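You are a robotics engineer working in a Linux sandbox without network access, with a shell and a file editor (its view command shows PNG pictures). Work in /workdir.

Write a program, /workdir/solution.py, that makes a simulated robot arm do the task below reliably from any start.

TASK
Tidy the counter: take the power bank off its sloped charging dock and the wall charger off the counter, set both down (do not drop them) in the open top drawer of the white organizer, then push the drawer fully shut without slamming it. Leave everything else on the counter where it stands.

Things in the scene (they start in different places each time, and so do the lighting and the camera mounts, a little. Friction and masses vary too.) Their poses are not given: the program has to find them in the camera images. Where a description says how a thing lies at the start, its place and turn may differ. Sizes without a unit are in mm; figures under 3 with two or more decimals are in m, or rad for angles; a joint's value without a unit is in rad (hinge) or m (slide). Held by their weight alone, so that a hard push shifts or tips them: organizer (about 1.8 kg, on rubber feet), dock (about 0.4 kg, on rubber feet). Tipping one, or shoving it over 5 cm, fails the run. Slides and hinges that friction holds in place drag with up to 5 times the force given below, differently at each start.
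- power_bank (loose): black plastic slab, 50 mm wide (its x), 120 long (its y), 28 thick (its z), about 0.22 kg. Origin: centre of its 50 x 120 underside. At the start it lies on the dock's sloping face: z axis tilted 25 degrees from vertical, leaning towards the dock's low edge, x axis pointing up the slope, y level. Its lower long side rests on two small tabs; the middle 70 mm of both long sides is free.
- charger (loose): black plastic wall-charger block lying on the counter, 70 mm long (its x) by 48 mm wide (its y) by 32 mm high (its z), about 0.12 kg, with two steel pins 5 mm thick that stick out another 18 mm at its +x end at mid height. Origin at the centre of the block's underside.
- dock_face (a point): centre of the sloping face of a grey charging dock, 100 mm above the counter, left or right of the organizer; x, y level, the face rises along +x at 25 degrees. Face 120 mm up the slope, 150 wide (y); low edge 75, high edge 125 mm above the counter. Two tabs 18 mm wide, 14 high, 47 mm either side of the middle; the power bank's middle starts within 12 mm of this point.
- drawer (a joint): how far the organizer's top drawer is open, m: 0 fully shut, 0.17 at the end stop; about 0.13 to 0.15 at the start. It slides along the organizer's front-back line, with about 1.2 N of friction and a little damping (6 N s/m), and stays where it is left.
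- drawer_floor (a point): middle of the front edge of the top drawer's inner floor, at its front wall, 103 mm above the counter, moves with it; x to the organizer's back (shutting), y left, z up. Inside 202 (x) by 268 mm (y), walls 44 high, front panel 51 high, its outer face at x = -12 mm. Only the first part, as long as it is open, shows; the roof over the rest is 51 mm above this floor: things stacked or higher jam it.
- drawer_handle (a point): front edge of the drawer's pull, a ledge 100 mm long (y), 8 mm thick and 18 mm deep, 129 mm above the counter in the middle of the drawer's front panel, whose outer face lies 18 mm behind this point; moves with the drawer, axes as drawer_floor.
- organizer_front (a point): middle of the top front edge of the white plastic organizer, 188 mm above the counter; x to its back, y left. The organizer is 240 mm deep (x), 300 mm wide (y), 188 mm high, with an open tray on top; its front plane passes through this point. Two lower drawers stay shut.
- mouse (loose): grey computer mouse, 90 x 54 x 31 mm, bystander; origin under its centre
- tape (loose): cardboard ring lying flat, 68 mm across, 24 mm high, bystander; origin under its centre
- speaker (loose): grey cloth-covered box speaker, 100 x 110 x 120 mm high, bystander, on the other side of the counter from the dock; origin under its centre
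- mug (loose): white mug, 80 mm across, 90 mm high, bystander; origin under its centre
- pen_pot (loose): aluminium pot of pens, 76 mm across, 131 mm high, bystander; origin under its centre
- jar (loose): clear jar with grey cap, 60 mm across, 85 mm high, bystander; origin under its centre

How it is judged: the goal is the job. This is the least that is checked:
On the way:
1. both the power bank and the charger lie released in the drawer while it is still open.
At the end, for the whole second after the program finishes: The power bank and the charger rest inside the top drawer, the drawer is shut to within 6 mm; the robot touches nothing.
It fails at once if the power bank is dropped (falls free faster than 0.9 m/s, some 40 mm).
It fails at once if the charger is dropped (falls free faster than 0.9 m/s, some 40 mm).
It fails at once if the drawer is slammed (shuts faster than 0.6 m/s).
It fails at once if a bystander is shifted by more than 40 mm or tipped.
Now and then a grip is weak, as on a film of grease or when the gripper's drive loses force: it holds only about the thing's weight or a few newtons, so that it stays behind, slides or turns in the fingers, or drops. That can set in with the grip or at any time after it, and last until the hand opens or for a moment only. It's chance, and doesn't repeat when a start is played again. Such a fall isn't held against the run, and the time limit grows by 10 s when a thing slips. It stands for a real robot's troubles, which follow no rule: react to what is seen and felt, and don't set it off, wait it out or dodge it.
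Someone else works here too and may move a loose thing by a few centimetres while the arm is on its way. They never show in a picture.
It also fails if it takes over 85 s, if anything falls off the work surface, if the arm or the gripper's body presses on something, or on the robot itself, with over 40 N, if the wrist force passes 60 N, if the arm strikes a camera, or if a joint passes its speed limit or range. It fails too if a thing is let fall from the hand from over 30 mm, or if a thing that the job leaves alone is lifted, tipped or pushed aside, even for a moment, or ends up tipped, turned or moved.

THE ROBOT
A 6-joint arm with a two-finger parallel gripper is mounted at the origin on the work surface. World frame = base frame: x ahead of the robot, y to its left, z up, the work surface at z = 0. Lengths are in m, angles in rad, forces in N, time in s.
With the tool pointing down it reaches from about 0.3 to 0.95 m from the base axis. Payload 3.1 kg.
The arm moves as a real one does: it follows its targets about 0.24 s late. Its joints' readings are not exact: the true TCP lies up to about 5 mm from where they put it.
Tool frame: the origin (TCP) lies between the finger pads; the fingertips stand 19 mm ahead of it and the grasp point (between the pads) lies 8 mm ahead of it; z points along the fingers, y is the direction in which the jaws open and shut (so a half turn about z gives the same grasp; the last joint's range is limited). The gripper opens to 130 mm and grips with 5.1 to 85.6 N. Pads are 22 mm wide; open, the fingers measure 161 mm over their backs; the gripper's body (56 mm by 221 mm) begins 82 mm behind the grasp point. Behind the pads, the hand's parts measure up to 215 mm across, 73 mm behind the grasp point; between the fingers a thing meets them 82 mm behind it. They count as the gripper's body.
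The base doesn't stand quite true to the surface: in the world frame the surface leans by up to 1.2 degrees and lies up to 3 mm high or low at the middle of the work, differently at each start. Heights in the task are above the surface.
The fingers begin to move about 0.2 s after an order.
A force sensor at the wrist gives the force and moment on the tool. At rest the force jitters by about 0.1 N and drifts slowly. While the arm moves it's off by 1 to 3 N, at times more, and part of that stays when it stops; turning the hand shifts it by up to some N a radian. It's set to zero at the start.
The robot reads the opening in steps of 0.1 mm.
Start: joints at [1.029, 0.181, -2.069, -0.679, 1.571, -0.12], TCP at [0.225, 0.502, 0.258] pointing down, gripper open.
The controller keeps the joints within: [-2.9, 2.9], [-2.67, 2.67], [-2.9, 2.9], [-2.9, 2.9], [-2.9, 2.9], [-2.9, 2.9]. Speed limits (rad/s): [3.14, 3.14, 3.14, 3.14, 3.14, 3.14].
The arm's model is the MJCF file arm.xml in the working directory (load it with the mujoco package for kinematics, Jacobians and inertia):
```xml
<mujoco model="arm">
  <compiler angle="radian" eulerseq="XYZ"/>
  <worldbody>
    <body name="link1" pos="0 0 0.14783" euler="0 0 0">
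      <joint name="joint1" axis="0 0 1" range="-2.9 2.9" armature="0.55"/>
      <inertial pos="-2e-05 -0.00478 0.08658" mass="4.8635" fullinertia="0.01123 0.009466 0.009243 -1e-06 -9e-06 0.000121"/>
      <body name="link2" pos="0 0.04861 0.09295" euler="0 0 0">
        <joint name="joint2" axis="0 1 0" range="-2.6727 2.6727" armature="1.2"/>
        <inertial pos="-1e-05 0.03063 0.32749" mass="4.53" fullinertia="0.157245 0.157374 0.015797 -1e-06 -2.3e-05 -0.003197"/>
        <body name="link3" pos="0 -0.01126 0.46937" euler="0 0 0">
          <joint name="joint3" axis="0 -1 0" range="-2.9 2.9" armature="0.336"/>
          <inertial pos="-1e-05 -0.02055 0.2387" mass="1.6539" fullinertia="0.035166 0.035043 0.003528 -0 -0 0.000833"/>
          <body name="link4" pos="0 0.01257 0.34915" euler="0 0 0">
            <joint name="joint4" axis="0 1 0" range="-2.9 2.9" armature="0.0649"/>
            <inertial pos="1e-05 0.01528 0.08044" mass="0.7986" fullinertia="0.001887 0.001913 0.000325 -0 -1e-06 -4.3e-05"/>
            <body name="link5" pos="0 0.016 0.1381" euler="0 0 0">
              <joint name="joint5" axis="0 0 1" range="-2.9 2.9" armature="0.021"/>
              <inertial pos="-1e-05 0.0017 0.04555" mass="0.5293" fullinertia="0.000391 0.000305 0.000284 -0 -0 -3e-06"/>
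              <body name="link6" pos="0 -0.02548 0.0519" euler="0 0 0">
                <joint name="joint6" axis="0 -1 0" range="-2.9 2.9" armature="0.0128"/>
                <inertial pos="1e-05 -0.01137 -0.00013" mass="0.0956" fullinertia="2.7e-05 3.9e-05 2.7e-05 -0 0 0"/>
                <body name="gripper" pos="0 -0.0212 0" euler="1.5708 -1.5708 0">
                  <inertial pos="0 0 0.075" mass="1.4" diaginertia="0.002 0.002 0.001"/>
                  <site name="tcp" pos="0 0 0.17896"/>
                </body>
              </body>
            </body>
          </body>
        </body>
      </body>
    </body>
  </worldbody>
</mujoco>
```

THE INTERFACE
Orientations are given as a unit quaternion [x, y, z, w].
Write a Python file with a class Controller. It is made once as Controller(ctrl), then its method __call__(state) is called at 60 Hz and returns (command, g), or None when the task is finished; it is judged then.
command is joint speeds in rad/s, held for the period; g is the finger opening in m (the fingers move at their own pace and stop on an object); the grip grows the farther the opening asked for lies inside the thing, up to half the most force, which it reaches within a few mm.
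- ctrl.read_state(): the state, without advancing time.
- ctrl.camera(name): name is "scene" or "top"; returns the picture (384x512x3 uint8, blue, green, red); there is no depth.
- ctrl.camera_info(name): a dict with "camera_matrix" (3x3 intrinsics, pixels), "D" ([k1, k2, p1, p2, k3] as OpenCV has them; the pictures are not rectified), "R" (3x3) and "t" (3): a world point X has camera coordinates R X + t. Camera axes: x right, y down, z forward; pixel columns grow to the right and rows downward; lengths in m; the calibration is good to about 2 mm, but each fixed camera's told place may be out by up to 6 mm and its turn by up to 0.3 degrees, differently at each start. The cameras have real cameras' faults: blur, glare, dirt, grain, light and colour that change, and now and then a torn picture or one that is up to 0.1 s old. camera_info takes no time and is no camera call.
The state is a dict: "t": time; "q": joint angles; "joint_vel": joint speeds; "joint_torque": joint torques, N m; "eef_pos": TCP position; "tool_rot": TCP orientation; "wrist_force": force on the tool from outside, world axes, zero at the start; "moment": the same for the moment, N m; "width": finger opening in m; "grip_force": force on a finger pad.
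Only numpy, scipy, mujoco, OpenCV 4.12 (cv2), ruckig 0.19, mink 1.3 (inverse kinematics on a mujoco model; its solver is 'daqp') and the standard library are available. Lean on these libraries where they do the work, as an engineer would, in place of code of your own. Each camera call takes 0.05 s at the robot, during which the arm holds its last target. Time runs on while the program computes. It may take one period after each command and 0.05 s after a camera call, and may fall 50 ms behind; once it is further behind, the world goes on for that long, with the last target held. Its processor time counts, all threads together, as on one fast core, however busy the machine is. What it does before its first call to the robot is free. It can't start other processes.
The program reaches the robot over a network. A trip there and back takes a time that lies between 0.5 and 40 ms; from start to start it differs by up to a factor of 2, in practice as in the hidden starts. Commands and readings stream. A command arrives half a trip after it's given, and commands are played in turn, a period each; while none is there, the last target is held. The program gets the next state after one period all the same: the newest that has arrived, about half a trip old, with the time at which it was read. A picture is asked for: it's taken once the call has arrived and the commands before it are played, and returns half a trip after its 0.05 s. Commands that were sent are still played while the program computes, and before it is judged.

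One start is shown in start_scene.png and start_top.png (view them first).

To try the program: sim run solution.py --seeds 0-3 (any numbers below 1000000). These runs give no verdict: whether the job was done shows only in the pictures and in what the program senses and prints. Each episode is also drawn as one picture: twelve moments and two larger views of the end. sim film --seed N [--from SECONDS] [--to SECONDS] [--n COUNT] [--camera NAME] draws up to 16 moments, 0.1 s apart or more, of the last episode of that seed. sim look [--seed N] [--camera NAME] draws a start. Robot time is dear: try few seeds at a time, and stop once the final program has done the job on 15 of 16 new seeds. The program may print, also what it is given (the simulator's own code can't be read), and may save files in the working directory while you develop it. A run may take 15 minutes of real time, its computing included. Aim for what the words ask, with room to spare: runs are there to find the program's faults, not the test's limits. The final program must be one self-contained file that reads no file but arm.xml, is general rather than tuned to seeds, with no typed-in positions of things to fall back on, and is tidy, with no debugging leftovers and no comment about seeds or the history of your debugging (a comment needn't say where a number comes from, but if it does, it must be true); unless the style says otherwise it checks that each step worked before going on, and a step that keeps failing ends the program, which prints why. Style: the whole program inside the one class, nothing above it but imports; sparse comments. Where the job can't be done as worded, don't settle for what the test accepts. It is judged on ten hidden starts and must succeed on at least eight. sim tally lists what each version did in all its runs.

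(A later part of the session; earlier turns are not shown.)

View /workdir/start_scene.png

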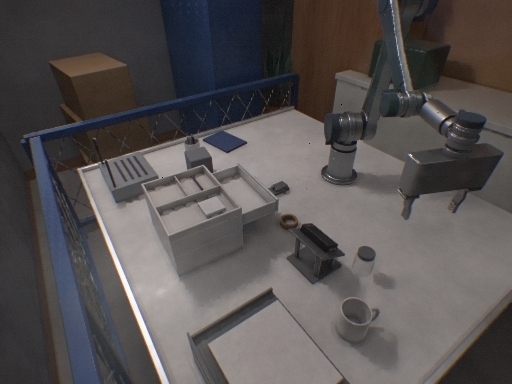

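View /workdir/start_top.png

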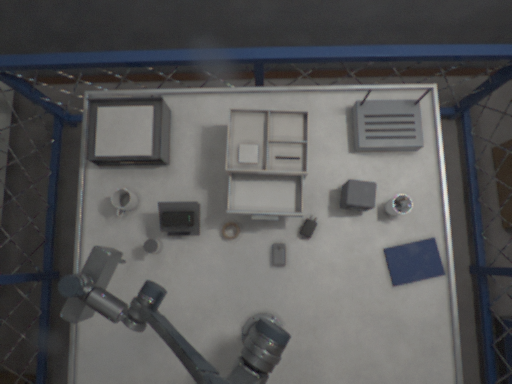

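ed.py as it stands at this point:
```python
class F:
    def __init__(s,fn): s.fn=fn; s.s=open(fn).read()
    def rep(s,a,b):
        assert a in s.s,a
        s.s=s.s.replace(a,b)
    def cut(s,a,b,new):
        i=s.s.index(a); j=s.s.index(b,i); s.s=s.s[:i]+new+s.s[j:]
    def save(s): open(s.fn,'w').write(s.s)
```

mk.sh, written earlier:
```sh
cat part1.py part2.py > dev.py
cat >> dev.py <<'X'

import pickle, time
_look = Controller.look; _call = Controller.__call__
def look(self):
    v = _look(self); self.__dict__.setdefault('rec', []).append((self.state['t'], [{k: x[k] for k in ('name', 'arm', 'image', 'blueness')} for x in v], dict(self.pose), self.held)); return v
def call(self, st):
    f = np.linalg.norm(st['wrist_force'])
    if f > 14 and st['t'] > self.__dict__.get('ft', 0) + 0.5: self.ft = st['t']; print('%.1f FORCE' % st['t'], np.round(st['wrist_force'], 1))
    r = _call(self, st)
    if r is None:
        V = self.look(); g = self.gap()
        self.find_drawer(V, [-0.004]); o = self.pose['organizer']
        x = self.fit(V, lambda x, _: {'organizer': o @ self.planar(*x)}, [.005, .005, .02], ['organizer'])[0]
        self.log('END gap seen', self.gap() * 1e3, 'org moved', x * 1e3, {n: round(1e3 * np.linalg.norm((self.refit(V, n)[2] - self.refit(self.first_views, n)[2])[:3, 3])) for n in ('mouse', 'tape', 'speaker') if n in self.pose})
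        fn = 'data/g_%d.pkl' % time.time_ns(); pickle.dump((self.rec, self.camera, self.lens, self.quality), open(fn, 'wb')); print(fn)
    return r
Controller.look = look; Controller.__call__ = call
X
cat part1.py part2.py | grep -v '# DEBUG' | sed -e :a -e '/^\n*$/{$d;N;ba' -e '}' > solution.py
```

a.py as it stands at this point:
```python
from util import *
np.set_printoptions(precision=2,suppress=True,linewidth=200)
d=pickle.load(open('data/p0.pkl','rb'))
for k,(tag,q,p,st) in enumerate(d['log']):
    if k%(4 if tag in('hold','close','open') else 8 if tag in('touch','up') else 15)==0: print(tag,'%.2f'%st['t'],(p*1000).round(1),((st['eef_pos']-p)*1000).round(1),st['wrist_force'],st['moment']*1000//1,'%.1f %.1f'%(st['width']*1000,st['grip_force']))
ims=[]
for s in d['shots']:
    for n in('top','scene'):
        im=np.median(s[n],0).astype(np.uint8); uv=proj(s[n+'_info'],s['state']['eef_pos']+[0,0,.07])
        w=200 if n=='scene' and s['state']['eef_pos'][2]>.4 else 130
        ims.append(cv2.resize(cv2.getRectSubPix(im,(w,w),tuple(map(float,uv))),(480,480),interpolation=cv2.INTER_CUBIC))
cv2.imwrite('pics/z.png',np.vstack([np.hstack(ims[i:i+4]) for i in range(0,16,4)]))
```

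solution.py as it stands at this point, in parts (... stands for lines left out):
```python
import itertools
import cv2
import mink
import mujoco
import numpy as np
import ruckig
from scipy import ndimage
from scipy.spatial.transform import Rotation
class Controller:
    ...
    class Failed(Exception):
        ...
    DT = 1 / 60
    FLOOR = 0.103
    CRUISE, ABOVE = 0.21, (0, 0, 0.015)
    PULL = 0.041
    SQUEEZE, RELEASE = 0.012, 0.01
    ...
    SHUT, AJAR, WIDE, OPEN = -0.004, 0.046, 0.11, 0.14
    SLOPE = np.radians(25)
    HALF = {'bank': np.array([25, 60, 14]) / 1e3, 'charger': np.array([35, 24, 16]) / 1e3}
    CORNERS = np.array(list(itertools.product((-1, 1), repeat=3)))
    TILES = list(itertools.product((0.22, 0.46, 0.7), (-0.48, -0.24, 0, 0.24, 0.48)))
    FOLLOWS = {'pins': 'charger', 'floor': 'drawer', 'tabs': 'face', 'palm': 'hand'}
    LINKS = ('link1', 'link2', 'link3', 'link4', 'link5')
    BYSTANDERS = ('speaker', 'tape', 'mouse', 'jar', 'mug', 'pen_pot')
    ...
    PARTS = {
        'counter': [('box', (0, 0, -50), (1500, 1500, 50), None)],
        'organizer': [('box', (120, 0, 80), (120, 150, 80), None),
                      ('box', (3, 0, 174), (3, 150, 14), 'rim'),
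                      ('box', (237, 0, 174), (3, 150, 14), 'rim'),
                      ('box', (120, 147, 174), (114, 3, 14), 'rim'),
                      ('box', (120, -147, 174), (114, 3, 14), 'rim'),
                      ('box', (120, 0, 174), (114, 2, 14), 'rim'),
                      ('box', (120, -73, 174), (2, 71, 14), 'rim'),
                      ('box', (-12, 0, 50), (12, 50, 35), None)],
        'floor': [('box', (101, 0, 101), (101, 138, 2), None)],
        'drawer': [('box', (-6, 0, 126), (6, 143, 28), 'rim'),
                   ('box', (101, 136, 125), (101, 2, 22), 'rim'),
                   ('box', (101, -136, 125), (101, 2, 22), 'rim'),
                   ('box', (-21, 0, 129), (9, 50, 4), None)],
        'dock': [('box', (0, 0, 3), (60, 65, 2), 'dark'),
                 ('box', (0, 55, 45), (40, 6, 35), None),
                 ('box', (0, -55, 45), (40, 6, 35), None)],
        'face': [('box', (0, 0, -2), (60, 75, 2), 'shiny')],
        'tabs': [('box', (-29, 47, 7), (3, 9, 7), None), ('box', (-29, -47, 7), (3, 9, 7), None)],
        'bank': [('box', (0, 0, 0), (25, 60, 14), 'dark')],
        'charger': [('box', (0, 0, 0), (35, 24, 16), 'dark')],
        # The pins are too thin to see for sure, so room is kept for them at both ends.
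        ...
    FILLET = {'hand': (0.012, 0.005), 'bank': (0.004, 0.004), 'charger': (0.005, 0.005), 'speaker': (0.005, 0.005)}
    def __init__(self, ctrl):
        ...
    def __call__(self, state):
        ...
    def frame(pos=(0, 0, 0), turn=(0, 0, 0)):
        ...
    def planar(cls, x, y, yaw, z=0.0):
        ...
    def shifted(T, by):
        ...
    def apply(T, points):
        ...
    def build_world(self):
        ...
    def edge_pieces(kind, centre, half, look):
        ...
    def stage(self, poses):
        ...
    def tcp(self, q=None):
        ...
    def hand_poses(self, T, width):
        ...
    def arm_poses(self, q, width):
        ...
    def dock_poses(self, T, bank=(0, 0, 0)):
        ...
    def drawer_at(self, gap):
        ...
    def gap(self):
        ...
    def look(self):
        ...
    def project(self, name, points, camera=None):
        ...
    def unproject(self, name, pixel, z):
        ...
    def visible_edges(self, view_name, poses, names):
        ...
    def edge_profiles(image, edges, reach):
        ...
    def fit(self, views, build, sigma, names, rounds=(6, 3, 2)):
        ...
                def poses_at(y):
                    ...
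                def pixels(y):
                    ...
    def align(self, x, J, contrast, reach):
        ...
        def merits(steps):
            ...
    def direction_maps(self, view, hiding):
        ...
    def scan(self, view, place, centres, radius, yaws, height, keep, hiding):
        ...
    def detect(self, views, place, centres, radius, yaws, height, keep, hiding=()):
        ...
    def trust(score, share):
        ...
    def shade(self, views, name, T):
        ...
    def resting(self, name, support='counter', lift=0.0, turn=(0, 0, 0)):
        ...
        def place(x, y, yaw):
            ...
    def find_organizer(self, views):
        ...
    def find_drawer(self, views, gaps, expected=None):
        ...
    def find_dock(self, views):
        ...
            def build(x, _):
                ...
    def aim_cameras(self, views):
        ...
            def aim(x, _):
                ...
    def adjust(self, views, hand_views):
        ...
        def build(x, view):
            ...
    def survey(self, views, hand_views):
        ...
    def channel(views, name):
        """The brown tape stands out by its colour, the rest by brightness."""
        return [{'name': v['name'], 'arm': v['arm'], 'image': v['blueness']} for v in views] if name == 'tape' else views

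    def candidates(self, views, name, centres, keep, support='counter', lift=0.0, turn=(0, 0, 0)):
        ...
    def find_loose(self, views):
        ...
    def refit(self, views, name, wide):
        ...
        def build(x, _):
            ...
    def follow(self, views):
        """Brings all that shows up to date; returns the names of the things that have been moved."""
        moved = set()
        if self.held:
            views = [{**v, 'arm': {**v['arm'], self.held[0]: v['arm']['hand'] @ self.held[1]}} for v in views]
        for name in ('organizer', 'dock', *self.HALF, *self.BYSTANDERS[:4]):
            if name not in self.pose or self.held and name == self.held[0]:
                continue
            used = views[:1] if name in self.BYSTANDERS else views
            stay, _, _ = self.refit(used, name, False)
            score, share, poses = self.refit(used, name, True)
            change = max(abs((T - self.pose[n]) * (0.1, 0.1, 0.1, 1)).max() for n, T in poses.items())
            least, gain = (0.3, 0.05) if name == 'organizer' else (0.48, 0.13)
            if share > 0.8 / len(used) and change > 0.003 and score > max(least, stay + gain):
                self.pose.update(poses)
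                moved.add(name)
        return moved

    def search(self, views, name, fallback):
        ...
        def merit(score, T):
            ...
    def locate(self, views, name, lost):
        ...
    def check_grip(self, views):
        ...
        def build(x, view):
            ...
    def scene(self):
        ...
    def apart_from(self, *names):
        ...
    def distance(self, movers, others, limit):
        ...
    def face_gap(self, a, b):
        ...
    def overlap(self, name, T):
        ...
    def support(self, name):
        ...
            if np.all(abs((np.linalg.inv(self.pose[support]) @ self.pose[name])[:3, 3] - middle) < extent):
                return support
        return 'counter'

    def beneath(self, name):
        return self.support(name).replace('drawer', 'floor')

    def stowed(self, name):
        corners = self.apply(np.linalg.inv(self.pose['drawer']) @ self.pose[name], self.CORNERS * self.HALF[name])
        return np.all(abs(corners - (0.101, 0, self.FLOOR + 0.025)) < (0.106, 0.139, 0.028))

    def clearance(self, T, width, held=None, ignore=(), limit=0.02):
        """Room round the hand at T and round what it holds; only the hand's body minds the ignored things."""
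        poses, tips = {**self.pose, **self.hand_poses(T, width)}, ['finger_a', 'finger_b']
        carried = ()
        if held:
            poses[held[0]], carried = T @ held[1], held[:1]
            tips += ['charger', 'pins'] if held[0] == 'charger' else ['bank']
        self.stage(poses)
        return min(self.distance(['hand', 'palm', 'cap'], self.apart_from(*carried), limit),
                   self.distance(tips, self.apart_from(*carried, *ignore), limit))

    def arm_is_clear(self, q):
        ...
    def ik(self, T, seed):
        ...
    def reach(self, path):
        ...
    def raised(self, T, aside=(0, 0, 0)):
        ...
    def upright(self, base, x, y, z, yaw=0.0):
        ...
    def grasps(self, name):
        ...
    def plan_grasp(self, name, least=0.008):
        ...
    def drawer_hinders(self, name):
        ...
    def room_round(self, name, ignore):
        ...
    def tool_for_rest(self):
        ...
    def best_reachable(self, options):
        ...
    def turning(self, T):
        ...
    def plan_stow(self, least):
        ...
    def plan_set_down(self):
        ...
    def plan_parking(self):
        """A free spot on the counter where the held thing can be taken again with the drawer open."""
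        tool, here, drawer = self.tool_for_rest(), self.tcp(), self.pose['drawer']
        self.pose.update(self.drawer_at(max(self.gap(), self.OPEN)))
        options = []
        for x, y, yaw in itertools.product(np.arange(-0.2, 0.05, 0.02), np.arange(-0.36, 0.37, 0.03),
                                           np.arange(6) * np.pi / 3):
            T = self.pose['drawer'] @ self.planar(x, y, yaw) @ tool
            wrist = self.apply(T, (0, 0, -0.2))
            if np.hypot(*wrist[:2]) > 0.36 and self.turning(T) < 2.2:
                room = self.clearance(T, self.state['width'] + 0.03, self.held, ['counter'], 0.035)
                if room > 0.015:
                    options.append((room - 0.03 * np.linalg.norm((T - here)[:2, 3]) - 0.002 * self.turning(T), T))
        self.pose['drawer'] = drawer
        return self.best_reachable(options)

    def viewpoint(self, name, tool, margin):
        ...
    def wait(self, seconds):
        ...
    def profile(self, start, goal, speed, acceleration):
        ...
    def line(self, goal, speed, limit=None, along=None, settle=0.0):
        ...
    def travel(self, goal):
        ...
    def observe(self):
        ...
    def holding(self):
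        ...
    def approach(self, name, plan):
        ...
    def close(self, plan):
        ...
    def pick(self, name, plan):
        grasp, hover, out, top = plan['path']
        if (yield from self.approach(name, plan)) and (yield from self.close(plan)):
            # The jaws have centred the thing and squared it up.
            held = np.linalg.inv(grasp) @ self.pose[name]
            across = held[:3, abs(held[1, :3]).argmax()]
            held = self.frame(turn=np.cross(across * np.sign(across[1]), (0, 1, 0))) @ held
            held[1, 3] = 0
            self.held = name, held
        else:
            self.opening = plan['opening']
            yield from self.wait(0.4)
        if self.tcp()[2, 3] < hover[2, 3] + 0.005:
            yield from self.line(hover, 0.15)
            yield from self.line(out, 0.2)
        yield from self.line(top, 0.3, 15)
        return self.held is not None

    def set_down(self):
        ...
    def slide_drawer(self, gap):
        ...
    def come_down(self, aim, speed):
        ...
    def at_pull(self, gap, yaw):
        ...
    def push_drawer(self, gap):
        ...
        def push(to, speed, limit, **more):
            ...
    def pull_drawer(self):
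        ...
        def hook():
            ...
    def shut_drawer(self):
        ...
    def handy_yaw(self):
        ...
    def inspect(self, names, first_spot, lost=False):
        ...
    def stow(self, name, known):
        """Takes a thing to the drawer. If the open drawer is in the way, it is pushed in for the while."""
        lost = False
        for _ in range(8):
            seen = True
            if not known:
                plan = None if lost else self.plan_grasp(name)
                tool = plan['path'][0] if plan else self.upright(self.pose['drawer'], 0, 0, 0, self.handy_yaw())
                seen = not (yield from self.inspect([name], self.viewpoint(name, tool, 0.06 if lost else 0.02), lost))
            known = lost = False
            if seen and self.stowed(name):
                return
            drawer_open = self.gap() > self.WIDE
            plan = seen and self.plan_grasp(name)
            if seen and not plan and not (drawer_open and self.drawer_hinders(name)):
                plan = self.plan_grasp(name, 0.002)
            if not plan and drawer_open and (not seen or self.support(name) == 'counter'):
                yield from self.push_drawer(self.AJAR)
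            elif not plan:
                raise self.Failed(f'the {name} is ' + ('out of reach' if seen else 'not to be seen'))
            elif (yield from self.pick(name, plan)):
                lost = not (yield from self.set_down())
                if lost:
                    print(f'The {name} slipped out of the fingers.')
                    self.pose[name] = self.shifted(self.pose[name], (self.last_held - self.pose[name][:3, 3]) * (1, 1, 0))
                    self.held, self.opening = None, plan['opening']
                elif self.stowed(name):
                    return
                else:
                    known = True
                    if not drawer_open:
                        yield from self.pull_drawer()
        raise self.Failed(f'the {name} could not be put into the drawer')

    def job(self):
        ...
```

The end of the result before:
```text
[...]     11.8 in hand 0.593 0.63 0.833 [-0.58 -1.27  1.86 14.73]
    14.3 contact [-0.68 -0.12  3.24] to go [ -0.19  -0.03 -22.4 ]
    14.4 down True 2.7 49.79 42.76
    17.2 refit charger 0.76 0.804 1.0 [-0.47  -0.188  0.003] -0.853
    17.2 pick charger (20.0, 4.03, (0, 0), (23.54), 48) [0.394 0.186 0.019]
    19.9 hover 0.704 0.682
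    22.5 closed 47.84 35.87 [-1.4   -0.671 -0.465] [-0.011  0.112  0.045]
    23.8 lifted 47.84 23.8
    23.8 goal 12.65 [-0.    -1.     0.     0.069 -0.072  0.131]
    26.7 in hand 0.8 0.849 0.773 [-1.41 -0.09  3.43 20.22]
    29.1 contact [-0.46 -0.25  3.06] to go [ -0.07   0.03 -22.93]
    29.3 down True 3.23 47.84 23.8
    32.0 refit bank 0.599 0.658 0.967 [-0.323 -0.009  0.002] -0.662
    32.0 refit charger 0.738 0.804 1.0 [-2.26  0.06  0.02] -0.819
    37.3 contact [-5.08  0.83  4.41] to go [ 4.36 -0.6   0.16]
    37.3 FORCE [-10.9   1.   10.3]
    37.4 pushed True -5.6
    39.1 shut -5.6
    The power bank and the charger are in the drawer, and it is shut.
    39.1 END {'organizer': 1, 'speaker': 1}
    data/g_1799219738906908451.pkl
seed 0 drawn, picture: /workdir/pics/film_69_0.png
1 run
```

```bash
cd /workdir; python - <<'E'
from ed import F
f=F('part1.py')
f.rep("""            used = views[:1]""","""            if name in self.HALF and self.support(name) == 'drawer' and self.gap() < self.WIDE:
                continue
            used = views[:1]""")
f.rep("""        return [{'name': v['name'], 'arm': v['arm'], 'image': v['blueness']} for v in views] if name == 'tape' else views""","""        if name != 'tape':
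            return views
        return [{'name': v['name'], 'arm': v['arm'], 'image': v['blueness']} for v in views]""")
f.save()
f=F('part2.py')
f.rep("""                if room > 0.015:
                    options.append((room - 0.03""","""                if lengthwise:
                    across = self.upright(self.pose['drawer'], x, y, 0.026, yaw + np.pi / 2)
                    room = min(room, self.clearance(across, 0.08, None, ['counter', self.held[0]], 0.035))
                if room > 0.015:
                    options.append((room - 0.03""")
f.rep("        self.pose.update(self.drawer_at(max(self.gap(), self.OPEN)))\n","        lengthwise = self.state['width'] > 0.06\n        self.pose.update(self.drawer_at(max(self.gap(), self.OPEN)))\n")
f.rep("""            # The jaws have centred the thing and squared it up.
""","""            # The jaws have centred the thing and, unless the width says otherwise, squared it up.
""")
f.rep("""            across = held[:3, abs(held[1, :3]).argmax()]
            held = self.frame""","""            if self.state['width'] < plan['width'] + 0.002:
                across = held[:3, abs(held[1, :3]).argmax()]
                held = self.frame""")
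f.cut("    def stowed(","    def clearance",'''    def stowed(self, name):
        """Whether a thing lies within the drawer and, if it is the first, leaves room beside it."""
        corners = self.apply(np.linalg.inv(self.pose['drawer']) @ self.pose[name], self.CORNERS * self.HALF[name])
        inside = np.all(abs(corners - (0.101, 0, self.FLOOR + 0.025)) < (0.106, 0.139, 0.028))
        beside = 0.134 + max(corners[:, 1].min(), -corners[:, 1].max())
        needed = 0.1 if name == 'bank' else 0.135
        return inside and (beside > needed or all(self.support(n) == 'drawer' for n in self.HALF))

''')
f.rep("""                    self.pose[name] = self.shifted(self.pose[name], (self.last_held - self.pose[name][:3, 3]) * (1, 1, 0))
""","""                    carried = (self.last_held - self.pose[name][:3, 3]) * (1, 1, 0)
                    self.pose[name] = self.shifted(self.pose[name], carried)
""")
f.save()
E
sh mk.sh; awk 'length>120{print FNR": "length}' solution.py; grep -n "dbg\|self.log\|seed" solution.py; wc -l solution.py; sed -n '1,110p' solution.py; sed -n '/# The job/,$p' solution.py | tail -75
```

```bash
cd /workdir; sim run solution.py --seeds 100-107 | tee f1.log; cat > ends.py <<'E'
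import re,sys,cv2,numpy as np
ims=[]
for s,f in re.findall(r'seed (\d+) drawn, picture: (\S+)',open(sys.argv[1]).read()):
    im=cv2.imread(f); a=cv2.resize(im[:225,:300],(600,450),interpolation=cv2.INTER_CUBIC)
    o=np.hstack([a[130:420,130:470],im[675:,600:][130:420,130:470],im[675:,:600][80:370,130:470]]); cv2.putText(o,s,(5,22),0,.8,(0,255,255),2); ims.append(o)
if len(ims)%2: ims.append(ims[0]*0)
cv2.imwrite('pics/z.png',np.vstack([np.hstack(ims[i:i+2]) for i in range(0,len(ims),2)]))
E
python ends.py f1.log
```

View /workdir/pics/z.png

```text
703:    def ik(self, T, seed):
704:        self.arm.update(seed)
1187 solution.py
import itertools

import cv2
import mink
import mujoco
import numpy as np
import ruckig
from scipy import ndimage
from scipy.spatial.transform import Rotation


class Controller:
    """Puts the power bank and the charger into the organizer's top drawer and shuts it.

    Poses are 4x4 matrices. One box model of the scene serves to fit edges in both cameras,
    to tell what is hidden and to measure clearances. Motions are generators of joint targets.
    """

    class Failed(Exception):
        pass

    DT = 1 / 60
    FLOOR = 0.103
    CRUISE, ABOVE = 0.21, (0, 0, 0.015)
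    PULL = 0.041
    SQUEEZE, RELEASE = 0.012, 0.01
    # Values of gap(); the shut drawer's inner front wall lies just behind the organizer's front plane.
    SHUT, AJAR, WIDE, OPEN = -0.004, 0.046, 0.11, 0.14
    SLOPE = np.radians(25)
    HALF = {'bank': np.array([25, 60, 14]) / 1e3, 'charger': np.array([35, 24, 16]) / 1e3}
    CORNERS = np.array(list(itertools.product((-1, 1), repeat=3)))
    TILES = list(itertools.product((0.22, 0.46, 0.7), (-0.48, -0.24, 0, 0.24, 0.48)))
    FOLLOWS = {'pins': 'charger', 'floor': 'drawer', 'tabs': 'face', 'palm': 'hand'}
    LINKS = ('link1', 'link2', 'link3', 'link4', 'link5')
    BYSTANDERS = ('speaker', 'tape', 'mouse', 'jar', 'mug', 'pen_pot')

    # Shape, centre and half size in mm, and how the outline looks (None: not used for fitting).
    PARTS = {
        'counter': [('box', (0, 0, -50), (1500, 1500, 50), None)],
        'organizer': [('box', (120, 0, 80), (120, 150, 80), None),
                      ('box', (3, 0, 174), (3, 150, 14), 'rim'),
                      ('box', (237, 0, 174), (3, 150, 14), 'rim'),
                      ('box', (120, 147, 174), (114, 3, 14), 'rim'),
                      ('box', (120, -147, 174), (114, 3, 14), 'rim'),
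                      ('box', (120, 0, 174), (114, 2, 14), 'rim'),
                      ('box', (120, -73, 174), (2, 71, 14), 'rim'),
                      ('box', (-12, 0, 50), (12, 50, 35), None)],
        'floor': [('box', (101, 0, 101), (101, 138, 2), None)],
        'drawer': [('box', (-6, 0, 126), (6, 143, 28), 'rim'),
                   ('box', (101, 136, 125), (101, 2, 22), 'rim'),
                   ('box', (101, -136, 125), (101, 2, 22), 'rim'),
                   ('box', (-21, 0, 129), (9, 50, 4), None)],
        'dock': [('box', (0, 0, 3), (60, 65, 2), 'dark'),
                 ('box', (0, 55, 45), (40, 6, 35), None),
                 ('box', (0, -55, 45), (40, 6, 35), None)],
        'face': [('box', (0, 0, -2), (60, 75, 2), 'shiny')],
        'tabs': [('box', (-29, 47, 7), (3, 9, 7), None), ('box', (-29, -47, 7), (3, 9, 7), None)],
        'bank': [('box', (0, 0, 0), (25, 60, 14), 'dark')],
        'charger': [('box', (0, 0, 0), (35, 24, 16), 'dark')],
        # The pins are too thin to see for sure, so room is kept for them at both ends.
        'pins': [('box', (0, 0, 0), (53, 12, 3), None)],
        'mouse': [('box', (0, 0, 9), (45, 27, 9), 'dark'), ('box', (0, 0, 24), (35, 20, 7), None)],
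        'tape': [('round', (0, 0, 12), (34, 34, 12), 'dark'), ('round', (0, 0, 12), (22, 22, 12), 'rim')],
        'speaker': [('box', (0, 0, 60), (50, 55, 60), 'dark')],
        'jar': [('round', (0, 0, 42), (27, 27, 43), 'dark'), ('round', (0, 0, 35), (30, 30, 35), None)],
        'mug': [('round', (0, 0, 45), (41, 41, 45), 'rim'), ('round', (0, 0, 45), (33, 33, 45), 'dark')],
        'pen_pot': [('round', (0, 0, 50), (39, 39, 50), 'rim'), ('round', (0, 0, 50), (32, 32, 50), 'dark'),
                    ('round', (0, 0, 115), (22, 22, 16), None)],
        'hand': [('box', (0, 0, -130), (28, 110.5, 49), 'shiny'), ('round', (0, 0, -192), (28, 28, 14), None)],
        'palm': [('box', (0, 0, -78), (28, 110.5, 4), None)],
        'finger_a': [('box', (0, 4.5, 3), (11, 4.5, 16), None), ('box', (0, 8, -39), (12, 8, 26), None),
                     ('box', (0, 21, -70), (24, 22, 5), None)],
        'finger_b': [('box', (0, -4.5, 3), (11, 4.5, 16), None), ('box', (0, -8, -39), (12, 8, 26), None),
                     ('box', (0, -21, -70), (24, 22, 5), None)],
        'cap': [('round', (0, 0, 236), (28, 28, 35), 'shiny')],
        'link1': [('round', (0, 0, 0), (52, 52, 148), None)],
        'link2': [('rod', (0, 35, 235), (40, 40, 235), None), ('box', (0, 20, 469), (42, 70, 42), None),
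                  ('box', (0, -20, 0), (50, 95, 50), None)],
        'link3': [('rod', (0, -20, 175), (28, 28, 175), None), ('box', (0, -20, 349), (34, 60, 34), None)],
        'link4': [('rod', (0, 16, 70), (31, 31, 70), None)],
        'link5': [('rod', (0, 0, 26), (22, 22, 20), None)],
    }
    # Glare can make a bystander lose to a look-alike, so the runners-up are kept clear of too.
    PARTS.update(like_mouse=PARTS['mouse'], like_jar=PARTS['jar'])
    # Radii of upright and of level edges.
    FILLET = {'hand': (0.012, 0.005), 'bank': (0.004, 0.004), 'charger': (0.005, 0.005), 'speaker': (0.005, 0.005)}

    def __init__(self, ctrl):
        cv2.setNumThreads(1)
        self.ctrl = ctrl
        self.rng = np.random.default_rng(0)
        self.arm = mink.Configuration(mujoco.MjModel.from_xml_path('arm.xml'))
        self.task = mink.FrameTask('tcp', 'site', position_cost=1.0, orientation_cost=0.3, lm_damping=0.05)
        self.build_world()
        self.lens, self.camera = {}, {}
        self.pose = {'counter': np.eye(4)}
        self.state = self.q = self.force = self.contact = self.held = self.last_held = None
        self.home = self.first_views = self.first_pose = self.quality = None
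        self.opening = 0.13
        self.steps = self.job()

    def __call__(self, state):
        self.state = state
        if self.q is None:
            self.q = np.array(state['q'])
            self.force = np.array(state['wrist_force'])
        self.force = 0.5 * (self.force + state['wrist_force'])
        if self.held and self.holding():
            self.last_held = np.array(state['eef_pos'])
        try:

    def handy_yaw(self):
        """Of the two ways to hold the jaws along the drawer's front, the one that is less of a turn."""
        ways = [(self.reach([self.upright(self.pose['drawer'], -0.03, 0, 0.25, yaw)]), yaw) for yaw in (0, np.pi)]
        return min(((abs(q[5] - self.q[5]), yaw) for q, yaw in ways if q is not None), default=(0, 0))[1]

    def inspect(self, names, first_spot, lost=False):
        """Looks for the named things, if need be with the arm right out of the way; returns those not found."""
        for spot in (first_spot, self.home):
            yield from self.travel(spot)
            views = yield from self.observe()
            self.follow(views)
            names = [name for name in names if not self.locate(views, name, lost)]
            if not names:
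                break
        return names

    def stow(self, name, known):
        """Takes a thing to the drawer. If the open drawer is in the way, it is pushed in for the while."""
        lost = False
        for _ in range(8):
            seen = True
            if not known:
                plan = None if lost else self.plan_grasp(name)
                tool = plan['path'][0] if plan else self.upright(self.pose['drawer'], 0, 0, 0, self.handy_yaw())
                seen = not (yield from self.inspect([name], self.viewpoint(name, tool, 0.06 if lost else 0.02), lost))
            known = lost = False
            if seen and self.stowed(name):
                return
            drawer_open = self.gap() > self.WIDE
            plan = seen and self.plan_grasp(name)
            if seen and not plan and not (drawer_open and self.drawer_hinders(name)):
                plan = self.plan_grasp(name, 0.002)
            if not plan and drawer_open and (not seen or self.support(name) == 'counter'):
                yield from self.push_drawer(self.AJAR)
            elif not plan:
                raise self.Failed(f'the {name} is ' + ('out of reach' if seen else 'not to be seen'))
            elif (yield from self.pick(name, plan)):
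                lost = not (yield from self.set_down())
                if lost:
                    print(f'The {name} slipped out of the fingers.')
                    carried = (self.last_held - self.pose[name][:3, 3]) * (1, 1, 0)
                    self.pose[name] = self.shifted(self.pose[name], carried)
                    self.held, self.opening = None, plan['opening']
                elif self.stowed(name):
                    return
                else:
                    known = True
                    if not drawer_open:
                        yield from self.pull_drawer()
        raise self.Failed(f'the {name} could not be put into the drawer')

    def job(self):
        self.home = self.tcp()
        views = self.look()
        yield from self.travel(self.upright(np.eye(4), 0.39, 0, 0.25))
        self.survey(views, (yield from self.observe()))
        # Now that the arm is at rest, the commands are tied to the joints' readings.
        yield from self.wait(0.05)
        self.q = np.array(self.state['q'])
        # Held lengthwise, the charger needs the room of the empty drawer.
        plan = self.plan_grasp('charger')
        left = ['charger', 'bank'] if plan and plan['width'] > 0.06 else ['bank', 'charger']
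        for attempt in range(3):
            for name in left:
                yield from self.stow(name, attempt == 0 and (name == left[0] or not plan))
            self.opening = 0.03
            before_pull = self.raised(self.at_pull(self.gap() + 0.014, self.handy_yaw()), self.ABOVE)
            unseen = yield from self.inspect(list(self.HALF), before_pull)
            left = [name for name in self.HALF if name in unseen or not self.stowed(name)]
            if not left:
                yield from self.shut_drawer()
                print('The power bank and the charger are in the drawer, and it is shut.')
                return
        raise self.Failed(f'the {left[0]} does not lie in the drawer')
```

```text
seed 100: ran (40.13 s, 2.31 s of it while the program computed)
  peaks (forces smoothed over 0.04 s; joint_speed as a share of its limit): {'wrist_N': 14.77, 'joint_speed': 0.72}
  printed:
    The power bank and the charger are in the drawer, and it is shut.
seed 101: ran (38.68 s, 2.02 s of it while the program computed)
  peaks (forces smoothed over 0.04 s; joint_speed as a share of its limit): {'wrist_N': 13.33, 'joint_speed': 0.76}
  printed:
    The power bank and the charger are in the drawer, and it is shut.
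seed 102: ran (42.18 s, 2.85 s of it while the program computed)
  peaks (forces smoothed over 0.04 s; joint_speed as a share of its limit): {'wrist_N': 17.69, 'joint_speed': 0.76}; upsets: ['organizer was moved 26 mm at 13.7 s']
  printed:
    The power bank and the charger are in the drawer, and it is shut.
seed 103: ran (66.01 s, 3.06 s of it while the program computed)
  peaks (forces smoothed over 0.04 s; joint_speed as a share of its limit): {'wrist_N': 16.94, 'joint_speed': 0.75}; upsets: ['organizer was moved 18 mm at 12.7 s']
  printed:
    The power bank and the charger are in the drawer, and it is shut.
seed 104: ran (39.84 s, 2.18 s of it while the program computed)
  peaks (forces smoothed over 0.04 s; joint_speed as a share of its limit): {'wrist_N': 15.13, 'joint_speed': 0.73}
  printed:
    The power bank and the charger are in the drawer, and it is shut.
seed 105: ran (48.0 s, 2.56 s of it while the program computed)
  peaks (forces smoothed over 0.04 s; joint_speed as a share of its limit): {'wrist_N': 16.72, 'joint_speed': 0.73}; upsets: ['organizer was moved 29 mm at 35.7 s']
  printed:
    The power bank and the charger are in the drawer, and it is shut.
seed 106: ran (47.99 s, 2.85 s of it while the program computed)
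  peaks (forces smoothed over 0.04 s; joint_speed as a share of its limit): {'wrist_N': 16.6, 'joint_speed': 0.76}
  printed:
    The bank slipped out of the fingers.
    The power bank and the charger are in the drawer, and it is shut.
seed 107: ran (38.54 s, 2.09 s of it while the program computed)
  peaks (forces smoothed over 0.04 s; joint_speed as a share of its limit): {'wrist_N': 13.93, 'joint_speed': 0.54}
  printed:
    The power bank and the charger are in the drawer, and it is shut.
seed 100 drawn, picture: /workdir/pics/film_77_100.png
seed 101 drawn, picture: /workdir/pics/film_77_101.png
seed 102 drawn, picture: /workdir/pics/film_77_102.png
seed 103 drawn, picture: /workdir/pics/film_77_103.png
seed 104 drawn, picture: /workdir/pics/film_77_104.png
seed 105 drawn, picture: /workdir/pics/film_77_105.png
seed 106 drawn, picture: /workdir/pics/film_77_106.png
seed 107 drawn, picture: /workdir/pics/film_77_107.png
8 run
```

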